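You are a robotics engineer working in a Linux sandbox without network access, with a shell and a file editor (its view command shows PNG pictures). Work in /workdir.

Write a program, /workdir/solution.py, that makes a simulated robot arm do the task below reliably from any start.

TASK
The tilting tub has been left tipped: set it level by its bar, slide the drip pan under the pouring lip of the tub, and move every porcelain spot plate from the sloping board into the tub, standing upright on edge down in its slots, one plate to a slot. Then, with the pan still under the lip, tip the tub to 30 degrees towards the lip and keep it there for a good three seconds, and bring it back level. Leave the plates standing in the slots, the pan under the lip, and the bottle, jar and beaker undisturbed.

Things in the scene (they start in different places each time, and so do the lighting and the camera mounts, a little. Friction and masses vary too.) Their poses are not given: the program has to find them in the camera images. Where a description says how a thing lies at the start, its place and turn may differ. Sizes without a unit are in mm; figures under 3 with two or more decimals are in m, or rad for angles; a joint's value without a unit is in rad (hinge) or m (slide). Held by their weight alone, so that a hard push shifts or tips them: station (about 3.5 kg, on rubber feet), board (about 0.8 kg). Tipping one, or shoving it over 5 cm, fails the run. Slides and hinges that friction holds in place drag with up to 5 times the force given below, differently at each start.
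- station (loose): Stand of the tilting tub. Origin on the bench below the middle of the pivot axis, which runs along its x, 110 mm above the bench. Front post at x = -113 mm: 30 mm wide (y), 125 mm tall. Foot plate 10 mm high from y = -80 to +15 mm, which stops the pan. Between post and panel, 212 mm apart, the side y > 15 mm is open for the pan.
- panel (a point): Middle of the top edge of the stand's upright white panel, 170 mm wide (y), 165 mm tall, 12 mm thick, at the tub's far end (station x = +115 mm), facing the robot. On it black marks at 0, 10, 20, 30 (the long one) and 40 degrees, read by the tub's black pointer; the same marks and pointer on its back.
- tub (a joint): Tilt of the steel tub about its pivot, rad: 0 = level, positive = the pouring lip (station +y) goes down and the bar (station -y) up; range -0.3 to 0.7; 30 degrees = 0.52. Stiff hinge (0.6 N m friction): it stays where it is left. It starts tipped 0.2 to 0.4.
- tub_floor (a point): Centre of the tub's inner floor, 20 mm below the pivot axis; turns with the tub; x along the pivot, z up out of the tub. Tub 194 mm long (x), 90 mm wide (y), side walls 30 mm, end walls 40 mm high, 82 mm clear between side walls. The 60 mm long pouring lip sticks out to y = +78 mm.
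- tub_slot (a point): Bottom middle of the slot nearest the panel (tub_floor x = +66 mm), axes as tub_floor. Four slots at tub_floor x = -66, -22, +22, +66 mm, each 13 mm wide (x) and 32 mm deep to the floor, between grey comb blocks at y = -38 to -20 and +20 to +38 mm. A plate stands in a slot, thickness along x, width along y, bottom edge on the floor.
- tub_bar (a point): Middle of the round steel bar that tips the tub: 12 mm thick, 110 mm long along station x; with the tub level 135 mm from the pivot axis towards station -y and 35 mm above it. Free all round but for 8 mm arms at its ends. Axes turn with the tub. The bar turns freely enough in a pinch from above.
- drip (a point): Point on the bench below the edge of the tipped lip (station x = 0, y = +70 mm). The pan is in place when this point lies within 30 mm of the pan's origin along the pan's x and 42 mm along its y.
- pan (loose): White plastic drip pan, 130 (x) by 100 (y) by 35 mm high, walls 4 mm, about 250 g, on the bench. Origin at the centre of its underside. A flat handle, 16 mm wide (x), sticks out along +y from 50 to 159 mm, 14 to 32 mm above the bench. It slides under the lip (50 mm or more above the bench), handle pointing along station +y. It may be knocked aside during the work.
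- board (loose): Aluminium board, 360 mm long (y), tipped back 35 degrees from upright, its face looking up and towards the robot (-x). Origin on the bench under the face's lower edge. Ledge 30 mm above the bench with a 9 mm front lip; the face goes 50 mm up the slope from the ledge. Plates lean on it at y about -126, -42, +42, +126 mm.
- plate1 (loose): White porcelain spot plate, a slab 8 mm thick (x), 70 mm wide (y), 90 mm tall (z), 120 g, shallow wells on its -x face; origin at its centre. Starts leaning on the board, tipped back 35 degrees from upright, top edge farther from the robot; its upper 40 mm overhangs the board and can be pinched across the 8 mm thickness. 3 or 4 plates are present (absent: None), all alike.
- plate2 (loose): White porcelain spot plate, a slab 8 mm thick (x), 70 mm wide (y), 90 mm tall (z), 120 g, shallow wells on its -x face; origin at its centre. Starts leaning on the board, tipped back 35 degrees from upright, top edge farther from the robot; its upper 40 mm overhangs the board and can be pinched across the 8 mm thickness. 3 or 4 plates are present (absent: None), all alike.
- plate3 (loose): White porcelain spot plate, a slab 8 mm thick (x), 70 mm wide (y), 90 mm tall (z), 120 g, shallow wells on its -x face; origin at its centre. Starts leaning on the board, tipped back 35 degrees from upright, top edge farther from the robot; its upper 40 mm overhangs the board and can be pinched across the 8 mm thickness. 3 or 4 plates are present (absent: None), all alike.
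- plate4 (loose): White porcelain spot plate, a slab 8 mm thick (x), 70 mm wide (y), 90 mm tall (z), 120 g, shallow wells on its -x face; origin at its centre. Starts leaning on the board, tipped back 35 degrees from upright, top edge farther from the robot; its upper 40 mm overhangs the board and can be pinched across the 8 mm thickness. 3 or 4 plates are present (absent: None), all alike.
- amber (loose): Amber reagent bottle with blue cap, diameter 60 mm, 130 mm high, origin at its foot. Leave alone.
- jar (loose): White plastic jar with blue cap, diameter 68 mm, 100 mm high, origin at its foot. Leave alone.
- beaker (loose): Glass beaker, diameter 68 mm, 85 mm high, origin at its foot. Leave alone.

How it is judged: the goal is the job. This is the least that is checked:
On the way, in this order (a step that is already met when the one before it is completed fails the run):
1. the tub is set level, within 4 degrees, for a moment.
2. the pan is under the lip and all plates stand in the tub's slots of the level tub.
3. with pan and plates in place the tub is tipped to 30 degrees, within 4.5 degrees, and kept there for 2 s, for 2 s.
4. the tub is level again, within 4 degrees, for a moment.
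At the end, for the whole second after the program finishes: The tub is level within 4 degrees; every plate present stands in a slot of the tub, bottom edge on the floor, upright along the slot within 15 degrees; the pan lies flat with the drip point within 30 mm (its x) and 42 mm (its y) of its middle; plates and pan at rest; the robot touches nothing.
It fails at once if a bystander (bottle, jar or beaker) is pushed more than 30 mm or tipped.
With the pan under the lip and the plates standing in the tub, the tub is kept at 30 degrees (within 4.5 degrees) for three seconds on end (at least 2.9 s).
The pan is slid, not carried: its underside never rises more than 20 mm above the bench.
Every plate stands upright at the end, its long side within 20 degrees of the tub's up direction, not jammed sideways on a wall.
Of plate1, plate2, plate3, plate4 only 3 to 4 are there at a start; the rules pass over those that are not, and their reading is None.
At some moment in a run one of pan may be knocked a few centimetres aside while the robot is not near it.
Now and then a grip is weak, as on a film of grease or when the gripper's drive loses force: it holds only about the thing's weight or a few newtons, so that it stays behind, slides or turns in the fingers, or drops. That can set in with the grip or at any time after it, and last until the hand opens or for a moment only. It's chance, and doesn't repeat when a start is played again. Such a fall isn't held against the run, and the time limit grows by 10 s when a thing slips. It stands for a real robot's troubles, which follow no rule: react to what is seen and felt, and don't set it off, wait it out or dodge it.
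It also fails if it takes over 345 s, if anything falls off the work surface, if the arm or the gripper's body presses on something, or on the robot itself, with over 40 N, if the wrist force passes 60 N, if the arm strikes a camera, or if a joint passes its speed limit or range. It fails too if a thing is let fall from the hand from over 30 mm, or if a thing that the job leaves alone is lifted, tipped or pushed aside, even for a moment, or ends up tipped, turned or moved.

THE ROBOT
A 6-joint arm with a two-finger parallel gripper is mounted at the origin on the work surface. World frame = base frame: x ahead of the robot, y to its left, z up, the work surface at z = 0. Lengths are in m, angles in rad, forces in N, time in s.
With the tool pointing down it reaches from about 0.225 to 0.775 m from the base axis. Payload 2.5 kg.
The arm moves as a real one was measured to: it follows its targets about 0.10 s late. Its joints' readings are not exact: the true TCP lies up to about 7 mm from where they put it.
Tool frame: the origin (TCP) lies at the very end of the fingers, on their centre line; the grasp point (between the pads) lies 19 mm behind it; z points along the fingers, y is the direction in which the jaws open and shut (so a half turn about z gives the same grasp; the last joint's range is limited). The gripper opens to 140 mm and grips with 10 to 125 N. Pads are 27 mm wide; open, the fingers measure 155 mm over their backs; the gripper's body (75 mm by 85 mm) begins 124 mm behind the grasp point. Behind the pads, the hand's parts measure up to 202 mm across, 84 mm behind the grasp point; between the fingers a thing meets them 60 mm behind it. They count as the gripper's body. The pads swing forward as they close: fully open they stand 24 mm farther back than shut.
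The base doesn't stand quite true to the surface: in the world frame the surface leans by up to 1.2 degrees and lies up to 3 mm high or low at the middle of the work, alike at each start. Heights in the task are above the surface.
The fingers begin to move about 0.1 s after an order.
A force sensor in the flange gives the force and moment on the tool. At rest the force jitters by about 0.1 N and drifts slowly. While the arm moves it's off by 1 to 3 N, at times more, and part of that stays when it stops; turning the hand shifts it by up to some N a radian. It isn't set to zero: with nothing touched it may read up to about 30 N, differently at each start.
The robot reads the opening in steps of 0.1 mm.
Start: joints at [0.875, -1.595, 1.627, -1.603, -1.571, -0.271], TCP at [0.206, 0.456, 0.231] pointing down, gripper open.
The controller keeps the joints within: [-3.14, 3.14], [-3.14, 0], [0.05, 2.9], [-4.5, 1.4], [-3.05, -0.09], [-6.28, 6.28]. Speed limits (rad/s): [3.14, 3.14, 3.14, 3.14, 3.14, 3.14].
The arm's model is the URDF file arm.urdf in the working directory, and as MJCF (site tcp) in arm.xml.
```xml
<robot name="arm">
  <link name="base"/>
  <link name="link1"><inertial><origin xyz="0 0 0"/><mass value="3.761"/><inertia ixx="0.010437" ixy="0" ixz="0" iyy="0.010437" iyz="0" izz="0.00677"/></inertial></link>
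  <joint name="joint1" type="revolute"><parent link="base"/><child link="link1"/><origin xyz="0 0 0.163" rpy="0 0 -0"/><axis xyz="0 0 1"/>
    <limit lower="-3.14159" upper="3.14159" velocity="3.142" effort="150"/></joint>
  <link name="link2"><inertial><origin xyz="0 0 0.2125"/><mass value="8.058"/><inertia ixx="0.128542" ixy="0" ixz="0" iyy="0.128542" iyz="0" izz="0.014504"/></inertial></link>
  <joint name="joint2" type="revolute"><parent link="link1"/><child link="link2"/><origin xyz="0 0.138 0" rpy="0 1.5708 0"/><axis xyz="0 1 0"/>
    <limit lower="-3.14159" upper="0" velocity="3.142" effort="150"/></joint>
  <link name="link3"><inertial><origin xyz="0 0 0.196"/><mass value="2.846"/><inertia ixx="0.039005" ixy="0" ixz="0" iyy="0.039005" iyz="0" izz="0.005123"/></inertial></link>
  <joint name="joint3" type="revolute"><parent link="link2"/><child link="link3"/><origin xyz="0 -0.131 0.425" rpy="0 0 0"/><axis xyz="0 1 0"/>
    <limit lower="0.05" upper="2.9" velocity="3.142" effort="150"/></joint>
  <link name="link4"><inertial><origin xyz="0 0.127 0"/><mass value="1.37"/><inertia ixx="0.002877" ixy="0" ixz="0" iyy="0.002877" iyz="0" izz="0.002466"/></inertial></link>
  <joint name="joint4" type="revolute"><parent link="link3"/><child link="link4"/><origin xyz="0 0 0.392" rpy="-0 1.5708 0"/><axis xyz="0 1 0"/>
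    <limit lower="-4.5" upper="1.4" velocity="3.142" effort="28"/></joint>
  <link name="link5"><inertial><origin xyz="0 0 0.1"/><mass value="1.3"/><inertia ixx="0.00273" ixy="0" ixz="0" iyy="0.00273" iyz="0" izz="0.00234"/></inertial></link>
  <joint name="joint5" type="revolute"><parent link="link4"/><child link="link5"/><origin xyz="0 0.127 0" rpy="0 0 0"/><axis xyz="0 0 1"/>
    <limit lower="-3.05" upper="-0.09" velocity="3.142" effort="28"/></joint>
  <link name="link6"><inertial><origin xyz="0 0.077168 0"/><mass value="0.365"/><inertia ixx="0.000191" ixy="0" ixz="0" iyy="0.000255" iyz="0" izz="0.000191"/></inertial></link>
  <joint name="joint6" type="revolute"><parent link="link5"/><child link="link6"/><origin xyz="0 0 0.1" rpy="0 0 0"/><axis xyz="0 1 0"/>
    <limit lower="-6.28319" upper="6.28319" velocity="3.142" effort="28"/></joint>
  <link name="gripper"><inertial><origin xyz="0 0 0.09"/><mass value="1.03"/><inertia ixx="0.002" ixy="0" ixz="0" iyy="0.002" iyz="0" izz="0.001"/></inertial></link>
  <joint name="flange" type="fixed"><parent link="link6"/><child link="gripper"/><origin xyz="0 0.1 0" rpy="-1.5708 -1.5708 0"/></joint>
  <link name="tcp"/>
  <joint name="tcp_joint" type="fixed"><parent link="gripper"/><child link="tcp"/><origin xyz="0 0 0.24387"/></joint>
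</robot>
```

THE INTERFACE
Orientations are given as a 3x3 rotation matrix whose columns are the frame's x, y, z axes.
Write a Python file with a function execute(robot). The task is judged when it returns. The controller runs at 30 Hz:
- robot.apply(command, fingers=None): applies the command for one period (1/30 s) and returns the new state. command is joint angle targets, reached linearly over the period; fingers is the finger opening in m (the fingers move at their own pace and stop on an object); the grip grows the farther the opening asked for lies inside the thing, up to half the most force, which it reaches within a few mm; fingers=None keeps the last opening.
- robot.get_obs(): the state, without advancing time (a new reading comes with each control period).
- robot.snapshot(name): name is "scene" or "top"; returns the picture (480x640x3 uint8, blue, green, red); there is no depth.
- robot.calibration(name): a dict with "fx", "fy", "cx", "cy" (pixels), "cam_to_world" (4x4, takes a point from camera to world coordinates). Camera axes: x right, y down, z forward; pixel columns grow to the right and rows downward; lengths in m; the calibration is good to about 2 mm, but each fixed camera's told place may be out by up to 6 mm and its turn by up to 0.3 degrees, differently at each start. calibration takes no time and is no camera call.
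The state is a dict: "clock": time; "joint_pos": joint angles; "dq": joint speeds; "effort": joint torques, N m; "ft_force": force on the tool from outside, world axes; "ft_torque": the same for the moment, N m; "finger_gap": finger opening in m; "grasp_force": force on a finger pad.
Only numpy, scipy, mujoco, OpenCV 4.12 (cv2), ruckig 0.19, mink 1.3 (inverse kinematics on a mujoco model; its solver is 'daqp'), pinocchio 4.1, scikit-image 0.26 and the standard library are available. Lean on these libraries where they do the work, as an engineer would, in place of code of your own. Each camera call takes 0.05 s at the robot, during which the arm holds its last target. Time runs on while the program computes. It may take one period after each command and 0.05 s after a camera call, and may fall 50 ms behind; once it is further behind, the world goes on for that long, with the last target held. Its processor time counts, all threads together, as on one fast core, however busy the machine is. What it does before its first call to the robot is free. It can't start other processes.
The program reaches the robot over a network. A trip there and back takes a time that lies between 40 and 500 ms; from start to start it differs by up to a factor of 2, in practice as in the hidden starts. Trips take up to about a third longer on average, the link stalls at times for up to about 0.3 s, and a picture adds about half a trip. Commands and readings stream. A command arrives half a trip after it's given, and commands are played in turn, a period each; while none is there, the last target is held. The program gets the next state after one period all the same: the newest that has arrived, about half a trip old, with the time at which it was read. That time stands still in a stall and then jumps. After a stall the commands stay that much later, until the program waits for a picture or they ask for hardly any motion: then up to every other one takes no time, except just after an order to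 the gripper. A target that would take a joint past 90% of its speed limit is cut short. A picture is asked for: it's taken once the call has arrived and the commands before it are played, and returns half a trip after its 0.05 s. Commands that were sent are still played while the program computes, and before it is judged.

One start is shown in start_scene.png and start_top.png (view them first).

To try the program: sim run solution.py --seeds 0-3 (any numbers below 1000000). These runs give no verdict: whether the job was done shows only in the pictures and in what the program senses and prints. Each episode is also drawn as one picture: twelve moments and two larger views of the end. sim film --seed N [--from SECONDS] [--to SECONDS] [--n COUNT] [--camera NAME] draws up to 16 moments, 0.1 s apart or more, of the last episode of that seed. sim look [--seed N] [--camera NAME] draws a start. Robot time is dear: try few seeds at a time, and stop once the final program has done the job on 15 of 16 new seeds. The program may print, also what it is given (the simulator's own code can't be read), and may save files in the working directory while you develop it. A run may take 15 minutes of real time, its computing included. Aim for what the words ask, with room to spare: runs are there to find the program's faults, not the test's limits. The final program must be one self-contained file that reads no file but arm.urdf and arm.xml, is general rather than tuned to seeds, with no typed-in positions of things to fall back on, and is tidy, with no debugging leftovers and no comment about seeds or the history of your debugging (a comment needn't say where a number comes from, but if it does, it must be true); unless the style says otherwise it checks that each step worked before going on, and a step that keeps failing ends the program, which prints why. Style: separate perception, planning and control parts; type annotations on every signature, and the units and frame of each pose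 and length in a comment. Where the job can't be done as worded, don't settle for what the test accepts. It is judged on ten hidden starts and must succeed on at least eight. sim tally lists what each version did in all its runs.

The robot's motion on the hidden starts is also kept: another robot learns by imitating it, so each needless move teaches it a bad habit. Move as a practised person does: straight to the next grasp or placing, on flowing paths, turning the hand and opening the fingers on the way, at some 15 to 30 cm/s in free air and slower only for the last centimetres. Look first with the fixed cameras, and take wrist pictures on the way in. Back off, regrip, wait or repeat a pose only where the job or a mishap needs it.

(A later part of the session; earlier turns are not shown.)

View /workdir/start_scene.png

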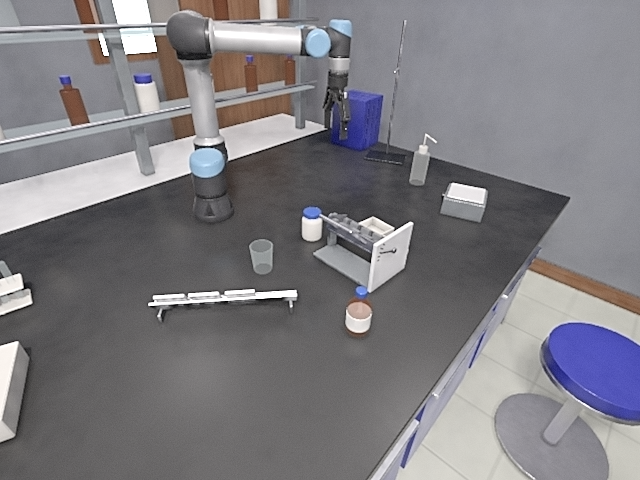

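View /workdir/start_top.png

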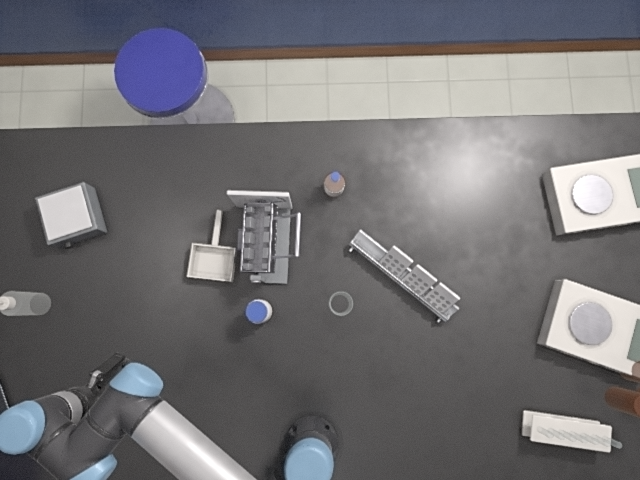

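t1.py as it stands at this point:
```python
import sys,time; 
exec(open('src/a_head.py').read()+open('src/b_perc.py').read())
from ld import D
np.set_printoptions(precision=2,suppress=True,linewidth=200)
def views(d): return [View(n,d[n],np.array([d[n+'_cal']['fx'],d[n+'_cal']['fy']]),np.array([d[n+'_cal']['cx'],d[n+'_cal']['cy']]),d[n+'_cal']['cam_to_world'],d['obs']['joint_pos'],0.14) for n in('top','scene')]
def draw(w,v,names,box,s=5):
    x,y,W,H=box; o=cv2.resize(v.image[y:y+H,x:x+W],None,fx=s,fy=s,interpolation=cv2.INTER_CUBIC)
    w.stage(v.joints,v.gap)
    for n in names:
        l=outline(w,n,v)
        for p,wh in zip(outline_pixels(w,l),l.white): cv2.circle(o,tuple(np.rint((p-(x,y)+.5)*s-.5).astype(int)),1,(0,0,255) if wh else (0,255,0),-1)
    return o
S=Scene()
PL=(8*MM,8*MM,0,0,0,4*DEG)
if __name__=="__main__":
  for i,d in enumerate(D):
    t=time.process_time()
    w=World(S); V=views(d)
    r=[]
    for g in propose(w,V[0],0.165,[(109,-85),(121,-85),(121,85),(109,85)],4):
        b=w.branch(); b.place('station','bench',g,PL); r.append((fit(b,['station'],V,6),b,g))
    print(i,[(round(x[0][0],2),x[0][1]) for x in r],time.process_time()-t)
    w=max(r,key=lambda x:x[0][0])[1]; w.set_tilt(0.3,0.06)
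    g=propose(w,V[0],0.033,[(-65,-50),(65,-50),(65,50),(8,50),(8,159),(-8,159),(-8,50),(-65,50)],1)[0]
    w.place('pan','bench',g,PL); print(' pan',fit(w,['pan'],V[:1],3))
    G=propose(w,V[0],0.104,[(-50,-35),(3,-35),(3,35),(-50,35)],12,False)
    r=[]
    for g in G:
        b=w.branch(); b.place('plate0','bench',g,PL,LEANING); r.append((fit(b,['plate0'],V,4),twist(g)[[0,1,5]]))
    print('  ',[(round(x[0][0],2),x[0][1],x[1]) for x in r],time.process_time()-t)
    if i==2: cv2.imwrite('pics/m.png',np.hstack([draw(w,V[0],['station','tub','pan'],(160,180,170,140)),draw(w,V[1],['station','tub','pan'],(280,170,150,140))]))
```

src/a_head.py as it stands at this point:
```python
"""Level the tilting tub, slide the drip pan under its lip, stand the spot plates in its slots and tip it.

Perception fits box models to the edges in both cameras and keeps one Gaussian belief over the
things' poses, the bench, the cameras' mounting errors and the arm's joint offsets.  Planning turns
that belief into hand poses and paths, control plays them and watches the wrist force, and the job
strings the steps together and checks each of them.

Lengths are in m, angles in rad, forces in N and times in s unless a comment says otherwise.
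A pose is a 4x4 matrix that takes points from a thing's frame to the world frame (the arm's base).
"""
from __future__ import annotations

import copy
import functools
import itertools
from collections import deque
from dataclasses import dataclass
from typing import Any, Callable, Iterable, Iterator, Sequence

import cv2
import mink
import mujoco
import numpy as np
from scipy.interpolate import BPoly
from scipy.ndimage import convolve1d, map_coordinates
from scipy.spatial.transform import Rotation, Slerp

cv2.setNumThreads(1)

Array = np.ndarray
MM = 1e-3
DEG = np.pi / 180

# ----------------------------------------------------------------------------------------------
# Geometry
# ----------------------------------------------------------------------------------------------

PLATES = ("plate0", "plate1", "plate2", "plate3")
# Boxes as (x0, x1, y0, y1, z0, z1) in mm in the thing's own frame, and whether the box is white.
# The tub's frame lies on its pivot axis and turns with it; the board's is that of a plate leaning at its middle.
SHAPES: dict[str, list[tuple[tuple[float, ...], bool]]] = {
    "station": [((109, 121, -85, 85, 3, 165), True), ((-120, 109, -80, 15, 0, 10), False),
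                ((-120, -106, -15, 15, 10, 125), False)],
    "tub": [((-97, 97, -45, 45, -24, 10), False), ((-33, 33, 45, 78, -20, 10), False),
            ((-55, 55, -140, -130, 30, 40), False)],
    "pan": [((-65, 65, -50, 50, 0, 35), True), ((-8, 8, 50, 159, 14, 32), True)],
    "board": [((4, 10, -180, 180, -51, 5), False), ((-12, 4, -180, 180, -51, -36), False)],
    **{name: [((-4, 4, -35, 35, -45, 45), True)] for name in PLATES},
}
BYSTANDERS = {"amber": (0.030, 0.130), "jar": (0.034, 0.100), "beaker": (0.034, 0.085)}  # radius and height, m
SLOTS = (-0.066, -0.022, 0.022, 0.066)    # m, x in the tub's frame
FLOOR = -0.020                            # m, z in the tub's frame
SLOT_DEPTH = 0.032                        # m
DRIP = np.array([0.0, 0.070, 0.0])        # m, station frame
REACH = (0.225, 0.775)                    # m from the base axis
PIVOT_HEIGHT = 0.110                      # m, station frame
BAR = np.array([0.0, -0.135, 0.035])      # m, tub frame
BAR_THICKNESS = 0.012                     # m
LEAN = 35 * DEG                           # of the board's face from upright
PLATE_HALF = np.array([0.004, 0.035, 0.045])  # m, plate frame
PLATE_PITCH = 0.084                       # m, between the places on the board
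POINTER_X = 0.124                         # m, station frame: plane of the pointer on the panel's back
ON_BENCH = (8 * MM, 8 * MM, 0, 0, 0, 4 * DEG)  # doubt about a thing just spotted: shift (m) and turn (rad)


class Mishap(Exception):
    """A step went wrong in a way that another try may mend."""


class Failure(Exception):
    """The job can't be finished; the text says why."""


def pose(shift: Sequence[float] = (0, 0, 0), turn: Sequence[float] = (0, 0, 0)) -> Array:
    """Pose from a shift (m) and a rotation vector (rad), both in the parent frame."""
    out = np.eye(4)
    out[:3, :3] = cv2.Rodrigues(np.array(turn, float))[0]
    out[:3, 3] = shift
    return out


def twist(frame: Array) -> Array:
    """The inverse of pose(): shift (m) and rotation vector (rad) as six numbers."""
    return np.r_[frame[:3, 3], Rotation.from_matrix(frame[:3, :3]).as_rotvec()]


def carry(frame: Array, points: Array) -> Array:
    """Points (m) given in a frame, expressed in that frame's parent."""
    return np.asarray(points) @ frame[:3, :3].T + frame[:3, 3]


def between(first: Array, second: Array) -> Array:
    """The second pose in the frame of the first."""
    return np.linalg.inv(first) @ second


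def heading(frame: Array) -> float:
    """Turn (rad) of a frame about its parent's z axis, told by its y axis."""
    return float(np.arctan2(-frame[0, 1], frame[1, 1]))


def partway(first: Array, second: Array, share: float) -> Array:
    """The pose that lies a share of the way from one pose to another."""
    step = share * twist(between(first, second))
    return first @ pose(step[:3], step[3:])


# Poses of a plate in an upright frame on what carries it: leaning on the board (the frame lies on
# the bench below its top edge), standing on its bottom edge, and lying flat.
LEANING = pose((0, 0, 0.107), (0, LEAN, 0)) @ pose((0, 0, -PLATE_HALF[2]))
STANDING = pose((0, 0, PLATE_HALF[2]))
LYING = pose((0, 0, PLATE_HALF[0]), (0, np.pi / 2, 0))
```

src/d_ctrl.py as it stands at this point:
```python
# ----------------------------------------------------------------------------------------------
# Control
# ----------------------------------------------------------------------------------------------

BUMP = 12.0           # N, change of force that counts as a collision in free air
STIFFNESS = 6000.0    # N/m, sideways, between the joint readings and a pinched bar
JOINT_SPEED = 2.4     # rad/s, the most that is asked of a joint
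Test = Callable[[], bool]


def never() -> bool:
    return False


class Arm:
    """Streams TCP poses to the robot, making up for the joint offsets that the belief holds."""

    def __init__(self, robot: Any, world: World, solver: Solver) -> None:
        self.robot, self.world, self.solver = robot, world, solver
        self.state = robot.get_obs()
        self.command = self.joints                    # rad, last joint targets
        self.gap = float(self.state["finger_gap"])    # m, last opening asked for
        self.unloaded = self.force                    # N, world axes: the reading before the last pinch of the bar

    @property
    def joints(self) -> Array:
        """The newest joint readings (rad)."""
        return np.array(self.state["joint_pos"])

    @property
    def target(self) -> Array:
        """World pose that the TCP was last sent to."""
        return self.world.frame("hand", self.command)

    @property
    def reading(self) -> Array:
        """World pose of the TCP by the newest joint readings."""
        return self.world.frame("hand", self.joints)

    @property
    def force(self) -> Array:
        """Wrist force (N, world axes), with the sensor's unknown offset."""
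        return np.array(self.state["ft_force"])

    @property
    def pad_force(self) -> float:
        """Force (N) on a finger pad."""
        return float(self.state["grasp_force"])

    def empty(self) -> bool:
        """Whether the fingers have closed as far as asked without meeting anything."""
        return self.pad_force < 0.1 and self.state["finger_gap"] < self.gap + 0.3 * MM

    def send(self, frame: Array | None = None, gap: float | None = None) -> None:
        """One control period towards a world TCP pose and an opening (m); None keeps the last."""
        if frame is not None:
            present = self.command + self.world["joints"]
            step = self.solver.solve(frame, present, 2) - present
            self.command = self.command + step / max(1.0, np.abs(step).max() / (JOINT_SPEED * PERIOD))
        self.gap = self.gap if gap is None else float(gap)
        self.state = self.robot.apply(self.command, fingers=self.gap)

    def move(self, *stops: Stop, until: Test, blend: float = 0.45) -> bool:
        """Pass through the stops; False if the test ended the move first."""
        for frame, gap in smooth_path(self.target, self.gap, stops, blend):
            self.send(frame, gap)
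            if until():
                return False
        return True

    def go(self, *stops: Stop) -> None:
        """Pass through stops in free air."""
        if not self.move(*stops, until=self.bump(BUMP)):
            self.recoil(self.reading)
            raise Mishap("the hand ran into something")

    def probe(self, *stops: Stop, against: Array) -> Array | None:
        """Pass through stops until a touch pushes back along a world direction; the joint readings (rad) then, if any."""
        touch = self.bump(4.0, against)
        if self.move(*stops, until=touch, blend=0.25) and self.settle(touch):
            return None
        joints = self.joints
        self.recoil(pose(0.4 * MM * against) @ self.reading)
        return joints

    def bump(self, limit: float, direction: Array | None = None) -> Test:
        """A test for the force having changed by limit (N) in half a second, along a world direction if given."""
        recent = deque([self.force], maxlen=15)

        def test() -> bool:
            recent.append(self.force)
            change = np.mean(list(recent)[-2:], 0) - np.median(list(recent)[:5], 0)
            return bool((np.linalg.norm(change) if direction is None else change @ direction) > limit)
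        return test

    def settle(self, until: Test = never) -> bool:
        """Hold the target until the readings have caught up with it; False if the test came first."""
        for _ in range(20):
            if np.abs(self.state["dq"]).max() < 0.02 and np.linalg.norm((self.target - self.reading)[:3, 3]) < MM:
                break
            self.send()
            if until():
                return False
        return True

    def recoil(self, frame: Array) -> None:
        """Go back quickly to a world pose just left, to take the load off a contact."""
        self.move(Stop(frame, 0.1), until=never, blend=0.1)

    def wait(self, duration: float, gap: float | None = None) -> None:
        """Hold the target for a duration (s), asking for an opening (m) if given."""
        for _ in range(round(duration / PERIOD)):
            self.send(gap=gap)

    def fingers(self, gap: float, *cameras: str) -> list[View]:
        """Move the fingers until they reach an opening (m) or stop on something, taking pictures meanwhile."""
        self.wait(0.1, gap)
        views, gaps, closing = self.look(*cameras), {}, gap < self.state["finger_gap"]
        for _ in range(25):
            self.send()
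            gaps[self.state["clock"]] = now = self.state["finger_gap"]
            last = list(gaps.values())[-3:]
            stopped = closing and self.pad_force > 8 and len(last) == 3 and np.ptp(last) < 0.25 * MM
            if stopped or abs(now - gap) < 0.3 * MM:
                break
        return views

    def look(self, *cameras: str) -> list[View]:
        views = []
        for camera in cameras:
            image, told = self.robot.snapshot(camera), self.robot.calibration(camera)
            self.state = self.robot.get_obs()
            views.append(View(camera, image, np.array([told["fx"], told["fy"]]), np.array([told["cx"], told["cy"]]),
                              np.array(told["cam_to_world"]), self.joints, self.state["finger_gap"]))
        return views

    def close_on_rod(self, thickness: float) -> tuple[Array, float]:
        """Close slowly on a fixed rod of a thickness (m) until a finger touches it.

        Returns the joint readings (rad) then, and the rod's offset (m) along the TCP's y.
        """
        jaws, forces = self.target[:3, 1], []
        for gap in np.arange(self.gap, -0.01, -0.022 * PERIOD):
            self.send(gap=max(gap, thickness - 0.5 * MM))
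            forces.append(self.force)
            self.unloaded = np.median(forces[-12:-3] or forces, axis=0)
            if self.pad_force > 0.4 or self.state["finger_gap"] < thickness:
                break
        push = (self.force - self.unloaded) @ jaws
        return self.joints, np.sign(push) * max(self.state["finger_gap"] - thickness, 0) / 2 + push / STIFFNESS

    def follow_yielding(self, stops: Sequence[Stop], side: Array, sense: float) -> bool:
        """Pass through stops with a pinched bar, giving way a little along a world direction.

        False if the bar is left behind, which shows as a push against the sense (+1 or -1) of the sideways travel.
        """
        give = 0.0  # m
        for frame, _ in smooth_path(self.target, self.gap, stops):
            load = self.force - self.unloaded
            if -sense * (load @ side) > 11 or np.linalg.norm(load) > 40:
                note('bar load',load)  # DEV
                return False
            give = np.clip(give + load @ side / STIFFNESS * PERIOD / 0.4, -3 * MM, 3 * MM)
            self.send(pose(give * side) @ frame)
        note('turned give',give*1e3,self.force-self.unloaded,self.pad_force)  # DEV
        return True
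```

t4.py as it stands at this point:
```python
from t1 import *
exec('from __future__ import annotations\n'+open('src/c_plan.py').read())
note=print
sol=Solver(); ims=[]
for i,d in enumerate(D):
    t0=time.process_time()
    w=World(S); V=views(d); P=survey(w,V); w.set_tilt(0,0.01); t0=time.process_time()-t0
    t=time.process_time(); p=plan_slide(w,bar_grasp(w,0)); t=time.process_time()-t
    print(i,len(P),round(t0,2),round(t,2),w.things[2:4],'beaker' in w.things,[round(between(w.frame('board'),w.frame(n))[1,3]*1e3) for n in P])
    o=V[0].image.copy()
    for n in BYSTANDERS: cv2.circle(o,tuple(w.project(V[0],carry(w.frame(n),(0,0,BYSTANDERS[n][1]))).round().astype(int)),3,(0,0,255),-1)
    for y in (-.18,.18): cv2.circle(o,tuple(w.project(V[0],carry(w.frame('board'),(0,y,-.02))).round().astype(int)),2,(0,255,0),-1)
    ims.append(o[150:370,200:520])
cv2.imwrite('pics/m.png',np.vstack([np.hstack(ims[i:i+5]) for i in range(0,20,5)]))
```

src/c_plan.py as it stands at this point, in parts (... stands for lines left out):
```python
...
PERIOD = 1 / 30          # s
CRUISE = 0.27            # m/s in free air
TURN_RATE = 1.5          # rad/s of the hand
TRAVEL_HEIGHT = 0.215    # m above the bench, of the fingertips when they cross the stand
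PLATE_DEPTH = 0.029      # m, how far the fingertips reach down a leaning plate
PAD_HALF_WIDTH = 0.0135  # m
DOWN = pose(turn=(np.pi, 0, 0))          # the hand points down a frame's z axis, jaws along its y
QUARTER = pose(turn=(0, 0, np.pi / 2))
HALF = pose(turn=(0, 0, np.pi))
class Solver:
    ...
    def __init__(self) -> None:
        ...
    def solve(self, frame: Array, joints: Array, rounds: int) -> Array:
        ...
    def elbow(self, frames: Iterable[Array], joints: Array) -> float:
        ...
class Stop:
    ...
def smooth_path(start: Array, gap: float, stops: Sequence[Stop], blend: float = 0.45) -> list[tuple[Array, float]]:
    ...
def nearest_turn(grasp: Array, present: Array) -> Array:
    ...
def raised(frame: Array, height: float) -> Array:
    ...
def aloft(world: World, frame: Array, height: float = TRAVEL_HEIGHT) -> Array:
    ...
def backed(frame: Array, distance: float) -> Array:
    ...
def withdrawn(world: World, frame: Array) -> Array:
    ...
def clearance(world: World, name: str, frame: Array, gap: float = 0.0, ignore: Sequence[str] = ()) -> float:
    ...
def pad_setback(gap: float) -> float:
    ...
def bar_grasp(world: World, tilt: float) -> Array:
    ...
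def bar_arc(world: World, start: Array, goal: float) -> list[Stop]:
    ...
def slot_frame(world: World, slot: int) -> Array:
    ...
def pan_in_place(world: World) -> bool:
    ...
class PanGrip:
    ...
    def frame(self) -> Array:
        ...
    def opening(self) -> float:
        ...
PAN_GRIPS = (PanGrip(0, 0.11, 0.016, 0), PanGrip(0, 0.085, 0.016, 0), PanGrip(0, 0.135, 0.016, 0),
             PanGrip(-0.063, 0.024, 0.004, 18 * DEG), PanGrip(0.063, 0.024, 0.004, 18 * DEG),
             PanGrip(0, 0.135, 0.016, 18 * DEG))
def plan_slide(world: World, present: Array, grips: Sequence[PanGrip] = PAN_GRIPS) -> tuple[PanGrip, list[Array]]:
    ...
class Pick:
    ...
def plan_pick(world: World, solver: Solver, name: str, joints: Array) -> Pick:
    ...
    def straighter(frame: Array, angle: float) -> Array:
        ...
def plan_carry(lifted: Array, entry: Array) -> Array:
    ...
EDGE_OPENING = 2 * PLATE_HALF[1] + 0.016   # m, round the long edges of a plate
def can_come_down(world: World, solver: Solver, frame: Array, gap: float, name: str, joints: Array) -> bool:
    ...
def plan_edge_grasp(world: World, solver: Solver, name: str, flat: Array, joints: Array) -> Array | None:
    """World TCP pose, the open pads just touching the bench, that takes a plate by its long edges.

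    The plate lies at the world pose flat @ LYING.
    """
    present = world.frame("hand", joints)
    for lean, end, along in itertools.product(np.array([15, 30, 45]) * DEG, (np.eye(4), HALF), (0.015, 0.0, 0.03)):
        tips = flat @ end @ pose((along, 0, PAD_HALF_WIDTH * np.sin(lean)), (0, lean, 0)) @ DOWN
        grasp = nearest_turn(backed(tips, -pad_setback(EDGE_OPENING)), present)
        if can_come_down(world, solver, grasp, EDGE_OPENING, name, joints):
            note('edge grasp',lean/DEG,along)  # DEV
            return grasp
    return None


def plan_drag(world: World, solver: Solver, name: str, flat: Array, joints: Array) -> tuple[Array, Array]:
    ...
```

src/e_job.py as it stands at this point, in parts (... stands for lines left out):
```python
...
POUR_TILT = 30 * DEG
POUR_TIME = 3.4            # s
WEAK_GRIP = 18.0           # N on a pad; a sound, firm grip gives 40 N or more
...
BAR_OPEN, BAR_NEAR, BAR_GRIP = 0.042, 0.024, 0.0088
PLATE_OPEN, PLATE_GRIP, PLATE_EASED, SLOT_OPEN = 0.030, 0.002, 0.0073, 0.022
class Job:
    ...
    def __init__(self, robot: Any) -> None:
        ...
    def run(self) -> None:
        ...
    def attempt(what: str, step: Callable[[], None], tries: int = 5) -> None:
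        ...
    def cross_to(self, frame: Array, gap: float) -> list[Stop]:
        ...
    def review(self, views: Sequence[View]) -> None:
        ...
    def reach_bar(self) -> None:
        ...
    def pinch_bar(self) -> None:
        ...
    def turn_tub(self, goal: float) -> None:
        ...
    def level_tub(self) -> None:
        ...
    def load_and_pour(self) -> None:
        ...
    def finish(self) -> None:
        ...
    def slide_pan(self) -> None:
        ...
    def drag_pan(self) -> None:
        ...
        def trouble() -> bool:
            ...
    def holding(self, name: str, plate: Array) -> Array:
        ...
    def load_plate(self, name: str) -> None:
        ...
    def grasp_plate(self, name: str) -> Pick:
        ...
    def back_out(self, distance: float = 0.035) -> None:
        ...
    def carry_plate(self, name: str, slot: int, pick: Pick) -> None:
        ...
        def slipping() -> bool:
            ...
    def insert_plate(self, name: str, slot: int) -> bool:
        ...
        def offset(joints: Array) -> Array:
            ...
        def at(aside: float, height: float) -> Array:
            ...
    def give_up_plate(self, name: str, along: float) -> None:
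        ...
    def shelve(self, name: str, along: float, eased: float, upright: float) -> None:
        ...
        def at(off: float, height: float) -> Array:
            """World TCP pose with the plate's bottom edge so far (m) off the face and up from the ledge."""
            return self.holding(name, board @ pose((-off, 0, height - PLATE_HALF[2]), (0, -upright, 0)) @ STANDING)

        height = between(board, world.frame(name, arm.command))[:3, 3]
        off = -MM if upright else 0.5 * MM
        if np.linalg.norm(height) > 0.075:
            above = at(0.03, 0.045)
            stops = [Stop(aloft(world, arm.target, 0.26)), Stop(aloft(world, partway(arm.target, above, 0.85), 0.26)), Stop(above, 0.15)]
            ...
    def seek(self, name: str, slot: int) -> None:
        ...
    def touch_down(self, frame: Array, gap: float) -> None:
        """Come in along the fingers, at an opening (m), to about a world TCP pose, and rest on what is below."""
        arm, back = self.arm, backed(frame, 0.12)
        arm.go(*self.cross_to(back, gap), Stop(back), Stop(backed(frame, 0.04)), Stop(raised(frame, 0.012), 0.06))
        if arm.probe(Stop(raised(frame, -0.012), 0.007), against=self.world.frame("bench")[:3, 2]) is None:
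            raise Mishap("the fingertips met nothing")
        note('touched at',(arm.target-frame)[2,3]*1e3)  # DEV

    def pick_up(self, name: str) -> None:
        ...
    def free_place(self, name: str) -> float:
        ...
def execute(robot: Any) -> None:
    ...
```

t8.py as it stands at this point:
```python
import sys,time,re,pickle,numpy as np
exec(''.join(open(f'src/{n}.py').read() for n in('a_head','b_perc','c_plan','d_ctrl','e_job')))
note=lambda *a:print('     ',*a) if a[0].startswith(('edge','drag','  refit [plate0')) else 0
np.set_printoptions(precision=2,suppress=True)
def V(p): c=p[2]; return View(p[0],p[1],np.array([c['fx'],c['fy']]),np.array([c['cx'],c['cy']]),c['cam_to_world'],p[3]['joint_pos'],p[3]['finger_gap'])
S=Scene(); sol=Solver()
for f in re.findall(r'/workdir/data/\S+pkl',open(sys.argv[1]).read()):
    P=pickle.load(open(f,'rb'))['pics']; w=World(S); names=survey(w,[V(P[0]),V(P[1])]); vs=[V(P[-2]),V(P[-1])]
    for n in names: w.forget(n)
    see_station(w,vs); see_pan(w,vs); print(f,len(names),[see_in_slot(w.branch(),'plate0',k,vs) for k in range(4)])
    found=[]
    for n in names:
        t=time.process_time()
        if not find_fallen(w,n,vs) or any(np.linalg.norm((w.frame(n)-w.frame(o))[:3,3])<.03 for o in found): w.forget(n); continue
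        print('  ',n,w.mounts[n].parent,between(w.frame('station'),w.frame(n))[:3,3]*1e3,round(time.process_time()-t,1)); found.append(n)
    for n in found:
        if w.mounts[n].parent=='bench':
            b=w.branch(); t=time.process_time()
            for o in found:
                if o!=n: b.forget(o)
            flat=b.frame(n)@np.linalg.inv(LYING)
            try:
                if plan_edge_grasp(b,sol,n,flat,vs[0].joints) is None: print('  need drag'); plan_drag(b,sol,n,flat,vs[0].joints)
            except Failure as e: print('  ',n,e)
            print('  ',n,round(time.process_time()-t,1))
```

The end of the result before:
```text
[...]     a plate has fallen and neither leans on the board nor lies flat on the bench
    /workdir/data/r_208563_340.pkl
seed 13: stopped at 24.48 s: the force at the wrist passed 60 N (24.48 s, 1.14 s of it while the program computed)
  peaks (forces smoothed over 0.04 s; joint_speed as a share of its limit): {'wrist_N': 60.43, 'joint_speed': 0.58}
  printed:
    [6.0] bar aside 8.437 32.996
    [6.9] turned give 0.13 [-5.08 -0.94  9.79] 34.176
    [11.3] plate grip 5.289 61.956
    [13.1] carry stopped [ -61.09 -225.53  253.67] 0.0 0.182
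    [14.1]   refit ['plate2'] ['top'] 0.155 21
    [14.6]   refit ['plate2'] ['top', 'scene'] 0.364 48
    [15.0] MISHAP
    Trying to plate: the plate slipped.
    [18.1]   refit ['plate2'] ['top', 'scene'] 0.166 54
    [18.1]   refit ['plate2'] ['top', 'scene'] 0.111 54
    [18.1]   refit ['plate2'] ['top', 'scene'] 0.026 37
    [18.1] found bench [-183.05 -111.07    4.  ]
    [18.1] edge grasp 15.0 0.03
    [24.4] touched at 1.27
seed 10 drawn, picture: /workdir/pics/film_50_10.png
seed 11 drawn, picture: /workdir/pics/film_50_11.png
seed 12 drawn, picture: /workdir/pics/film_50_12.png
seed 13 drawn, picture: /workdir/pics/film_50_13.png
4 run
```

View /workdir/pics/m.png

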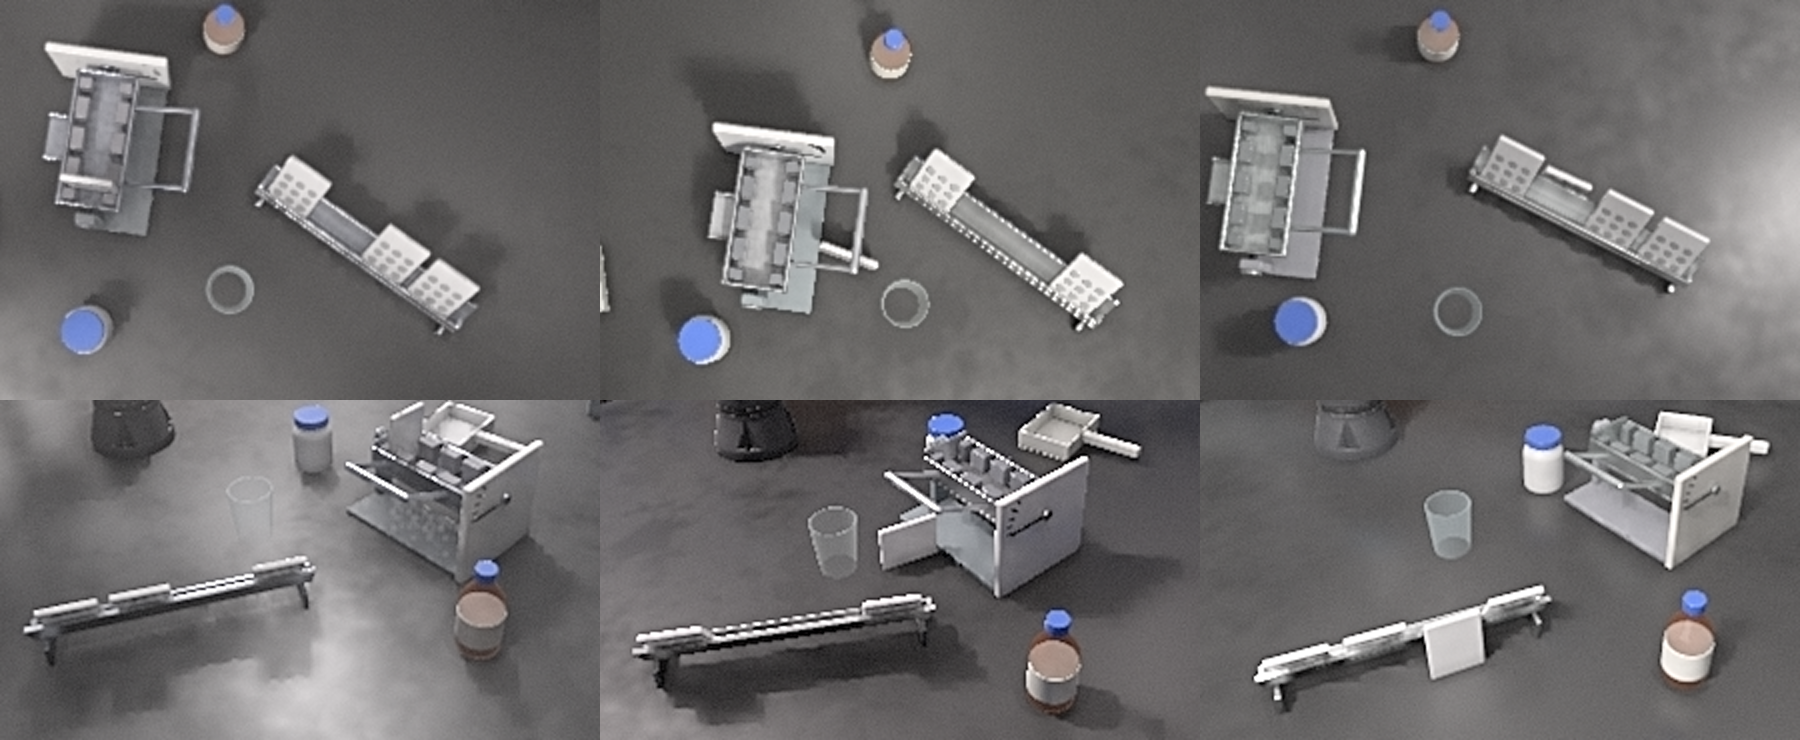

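```bash
cd /workdir; python pl.py data/r_208656_339.pkl:4:12 data/r_208563_340.pkl:22:34; sim film --seed 12 --from 25 --to 33.5 --n 12 --camera scene; sim film --seed 13 --from 23 --to 24.5 --n 4 --camera scene
```

View /workdir/pics/p.png

```text
picture: /workdir/pics/part_1_12.png
picture: /workdir/pics/part_2_13.png
```

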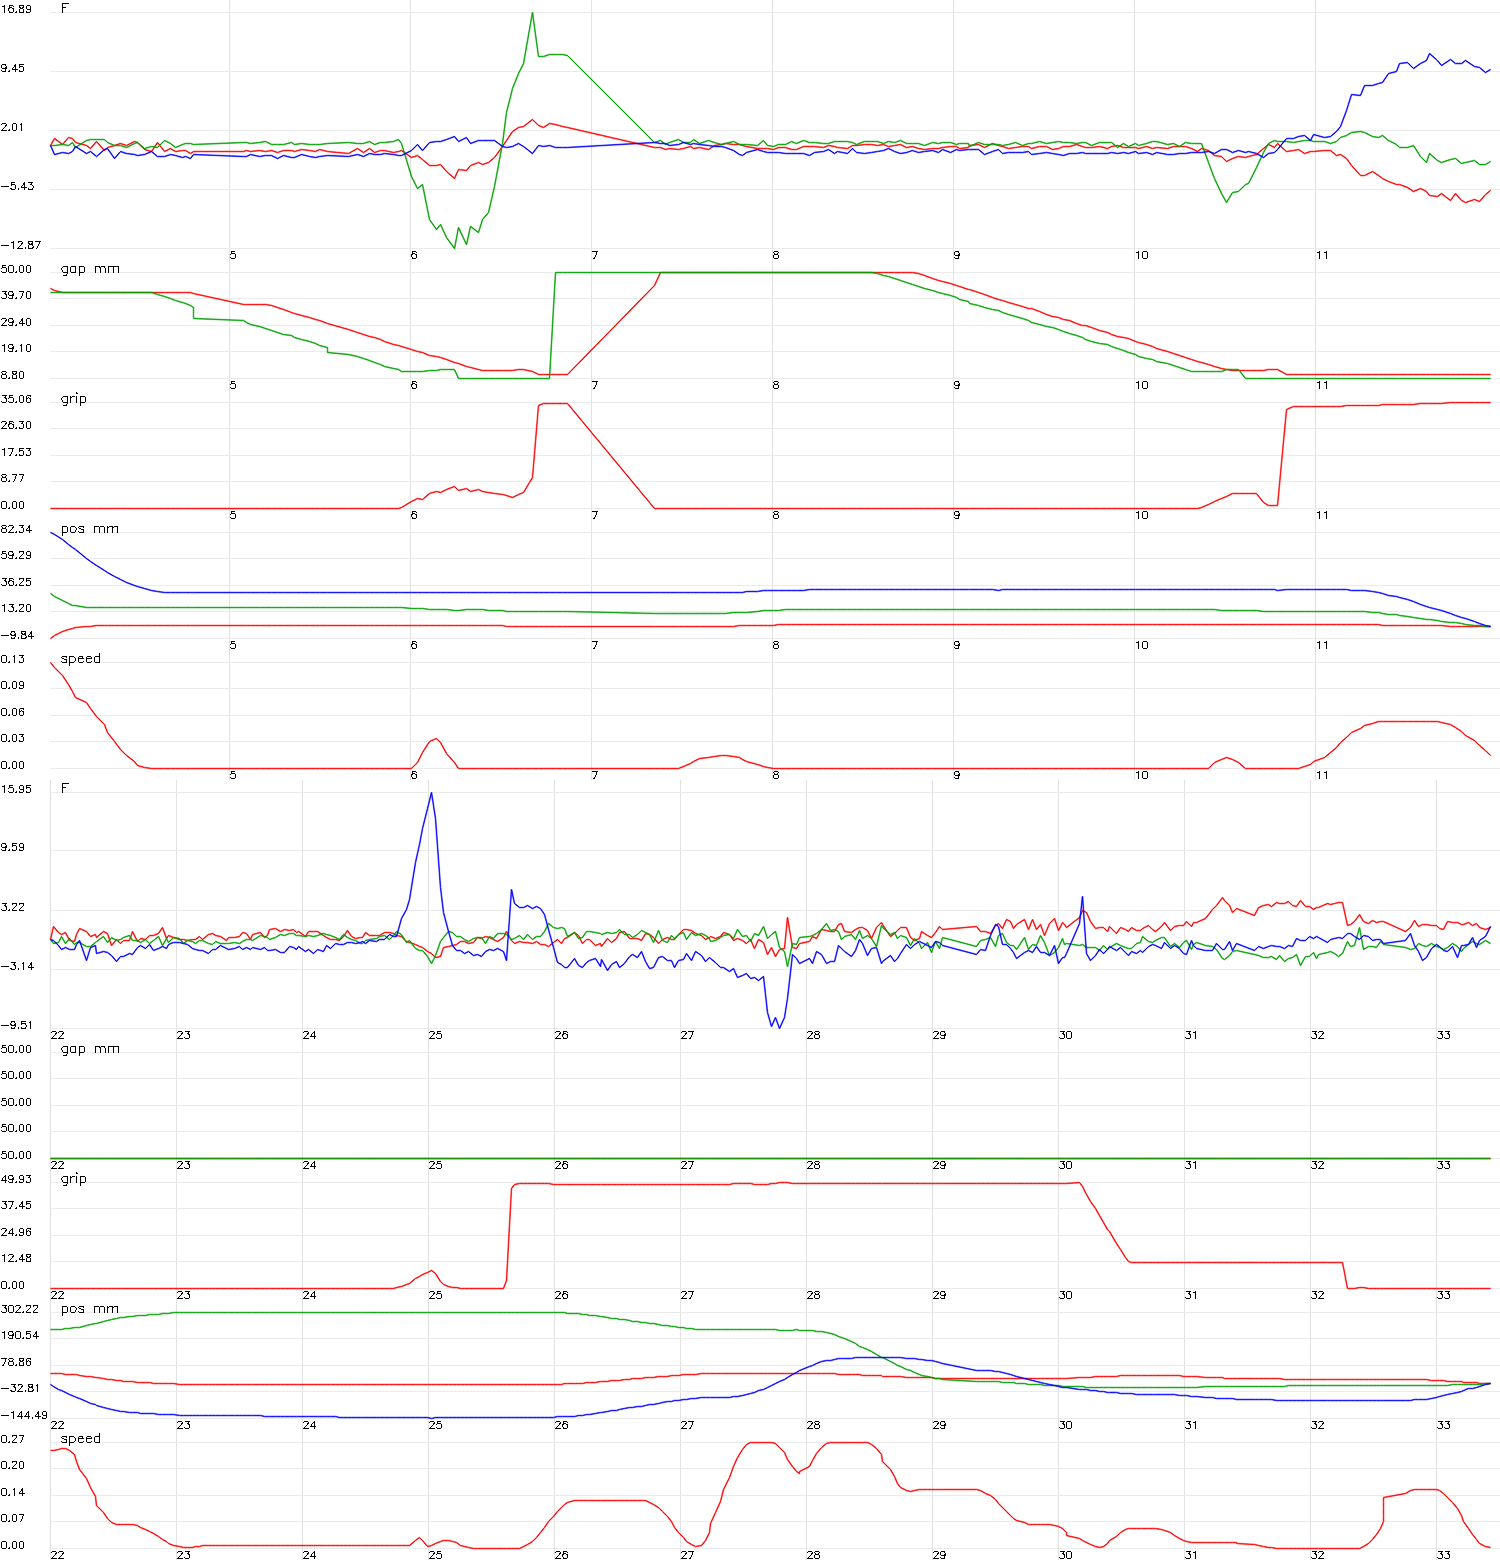

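```bash
cd /workdir; python - <<'E'
s=open('src/a_head.py').read()
s=s.replace("((-55, 55, -140, -130, 30, 40), False)],","((-55, 55, -140, -130, 30, 40), False), ((-55, -47, -130, -45, 5, 36), False),\n            ((47, 55, -130, -45, 5, 36), False)],")
open('src/a_head.py','w').write(s)
s=open('src/d_ctrl.py').read()
s=s.replace('''    def move(self, *stops: Stop, until: Test, blend: float = 0.45) -> bool:
        """Pass through the stops; False if the test ended the move first."""
        for frame, gap in smooth_path(self.target, self.gap, stops, blend):
            self.send(frame, gap)
            if until():
                return False
        return True
''','''    def move(self, *stops: Stop, until: Test, blend: float = 0.45, lead: float | None = None) -> bool:
        """Pass through the stops; False if the test ended the move first.

        With a lead (m) the targets never run farther ahead of the readings, even if the link stalls.
        """
        for frame, gap in smooth_path(self.target, self.gap, stops, blend):
            for _ in range(15):
                self.send(frame, gap)
                if until():
                    return False
                if lead is None or np.linalg.norm((frame - self.reading)[:3, 3]) < lead:
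                    break
        return True
''')
s=s.replace("*stops: Stop, against: Array)","*stops: Stop, against: Array, lead: float | None = None)").replace("until=touch, blend=0.25)","until=touch, blend=0.25, lead=lead)")
s=s.replace('''        for gap in np.arange(self.gap, -0.01, -0.022 * PERIOD):
            self.send(gap=max(gap, thickness - 0.5 * MM))
''','''        for _ in range(150):
            # The order stays close to the reading, so a finger can't push the rod far before its touch is felt.
            gap = max(self.gap - 0.024 * PERIOD, self.state["finger_gap"] - 5.5 * MM, thickness - 0.5 * MM)
            self.send(gap=min(gap, self.gap))
''')
s=s.replace('''        give = 0.0  # m
''','''        give, first = 0.0, (self.force - self.unloaded) @ side  # m, N
''').replace("if -sense * (load @ side) > 11 or","if -sense * (load @ side) > 11 + max(0.0, -sense * first) or").replace("-3 * MM, 3 * MM)","-4 * MM, 4 * MM)")
open('src/d_ctrl.py','w').write(s)
s=open('src/c_plan.py').read()
s=s.replace('''        if can_come_down(world, solver, grasp, EDGE_OPENING, name, joints):
''','''        way_out = [pose(-back * grasp[:3, 2] + (0, 0, up)) @ flat @ LYING
                   for back, up in itertools.chain(zip((0.03, 0.06, 0.09), (0, 0, 0)), zip([0.12] * 5, np.linspace(0, 0.1, 5)))]
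        if (can_come_down(world, solver, grasp, EDGE_OPENING, name, joints)
                and all(clearance(world, name, frame) > 5 * MM for frame in way_out)):
''').replace("""                   for back, up in itertools.chain(zip((0.03, 0.06, 0.09), (0, 0, 0)), zip([0.12] * 5, np.linspace(0, 0.1, 5)))]""","""                   for back, up in ((0.03, 0), (0.06, 0), (0.09, 0), (0.12, 0), (0.12, 0.035), (0.12, 0.07), (0.12, 0.1))]""")
open('src/c_plan.py','w').write(s)
s=open('src/e_job.py').read()
s=s.replace('''Stop(raised(frame, 0.012), 0.06))
        if arm.probe(Stop(raised(frame, -0.012), 0.007), against=self.world.frame("bench")[:3, 2]) is None:''','''Stop(raised(frame, 0.009), 0.06))
        if arm.probe(Stop(raised(frame, -0.012), 0.006), against=self.world.frame("bench")[:3, 2], lead=1.6 * MM) is None:''')
s=s.replace("Stop(aloft(world, arm.target, 0.26)), Stop(aloft(world, partway(arm.target, above, 0.85), 0.26))","Stop(aloft(world, arm.target, 0.25)), Stop(aloft(world, partway(arm.target, above, 0.9), 0.25))")
open('src/e_job.py','w').write(s)
E
cat > t9.py <<'E'
exec(open('t8.py').read().split('for f in re')[0])
note=print
P=pickle.load(open('data/r_206078_720.pkl','rb'))['pics']; w=World(S); names=survey(w,[V(P[0]),V(P[1])]); vs=[V(P[-2]),V(P[-1])]
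for n in names: w.forget(n)
see_station(w,vs)
for v in (vs,vs[:1],vs[1:]): print(see_in_slot(w.branch(),'plate0',1,v))
exec(open('t1.py').read().split('def draw')[1].split('S=Scene')[0].join(['def draw','']))
w.place('plate0','tub',pose((SLOTS[1]-8*DEG*.016,0,FLOOR),(0,8*DEG,0)),[0]*6,STANDING)
cv2.imwrite('pics/m.png',np.hstack([draw(w,vs[0],['plate0'],(200,200,90,100),8),draw(w,vs[1],['plate0'],(300,170,100,100),8)]))
E
export OMP_NUM_THREADS=1 OPENBLAS_NUM_THREADS=1; python t9.py;  python t8.py logs/drop1.txt | grep -e drag -e edge -e fallen;python t8.py logs/drop1.txt >/dev/null
```

View /workdir/pics/m.png

```text
  refit ['station'] ['top', 'scene'] 0.9975369458128077 121
station moved [-0.05 -0.09  0.05] tilt 0.47331899416888906
  refit ['plate0'] ['top', 'scene'] 0.5549738219895292 38
  refit ['plate0'] ['top', 'scene'] 0.379581151832461 38
  refit ['plate0'] ['top', 'scene'] 0.5130890052356025 38
False
  refit ['plate0'] ['top'] 0.9411764705882353 17
True
  refit ['plate0'] ['scene'] 0.3726415094339622 21
  refit ['plate0'] ['scene'] 0.3537735849056603 21
  refit ['plate0'] ['scene'] 0.419811320754717 21
False
  need drag
      edge grasp 14.999999999999998 0.03
      drag 0.04 90.0 [ 0.34  0.08 -0.94]
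  need drag
   plate0 a fallen plate lies where the hand can't get at it
  need drag
      edge grasp 14.999999999999998 0.03
      drag 0.04 210.0 [-0.01  0.01 -1.  ]
      edge grasp 14.999999999999998 0.015
      edge grasp 45.0 0.03
  need drag
      edge grasp 14.999999999999998 0.03
      drag 0.07 150.0 [-0.    0.02 -1.  ]
```

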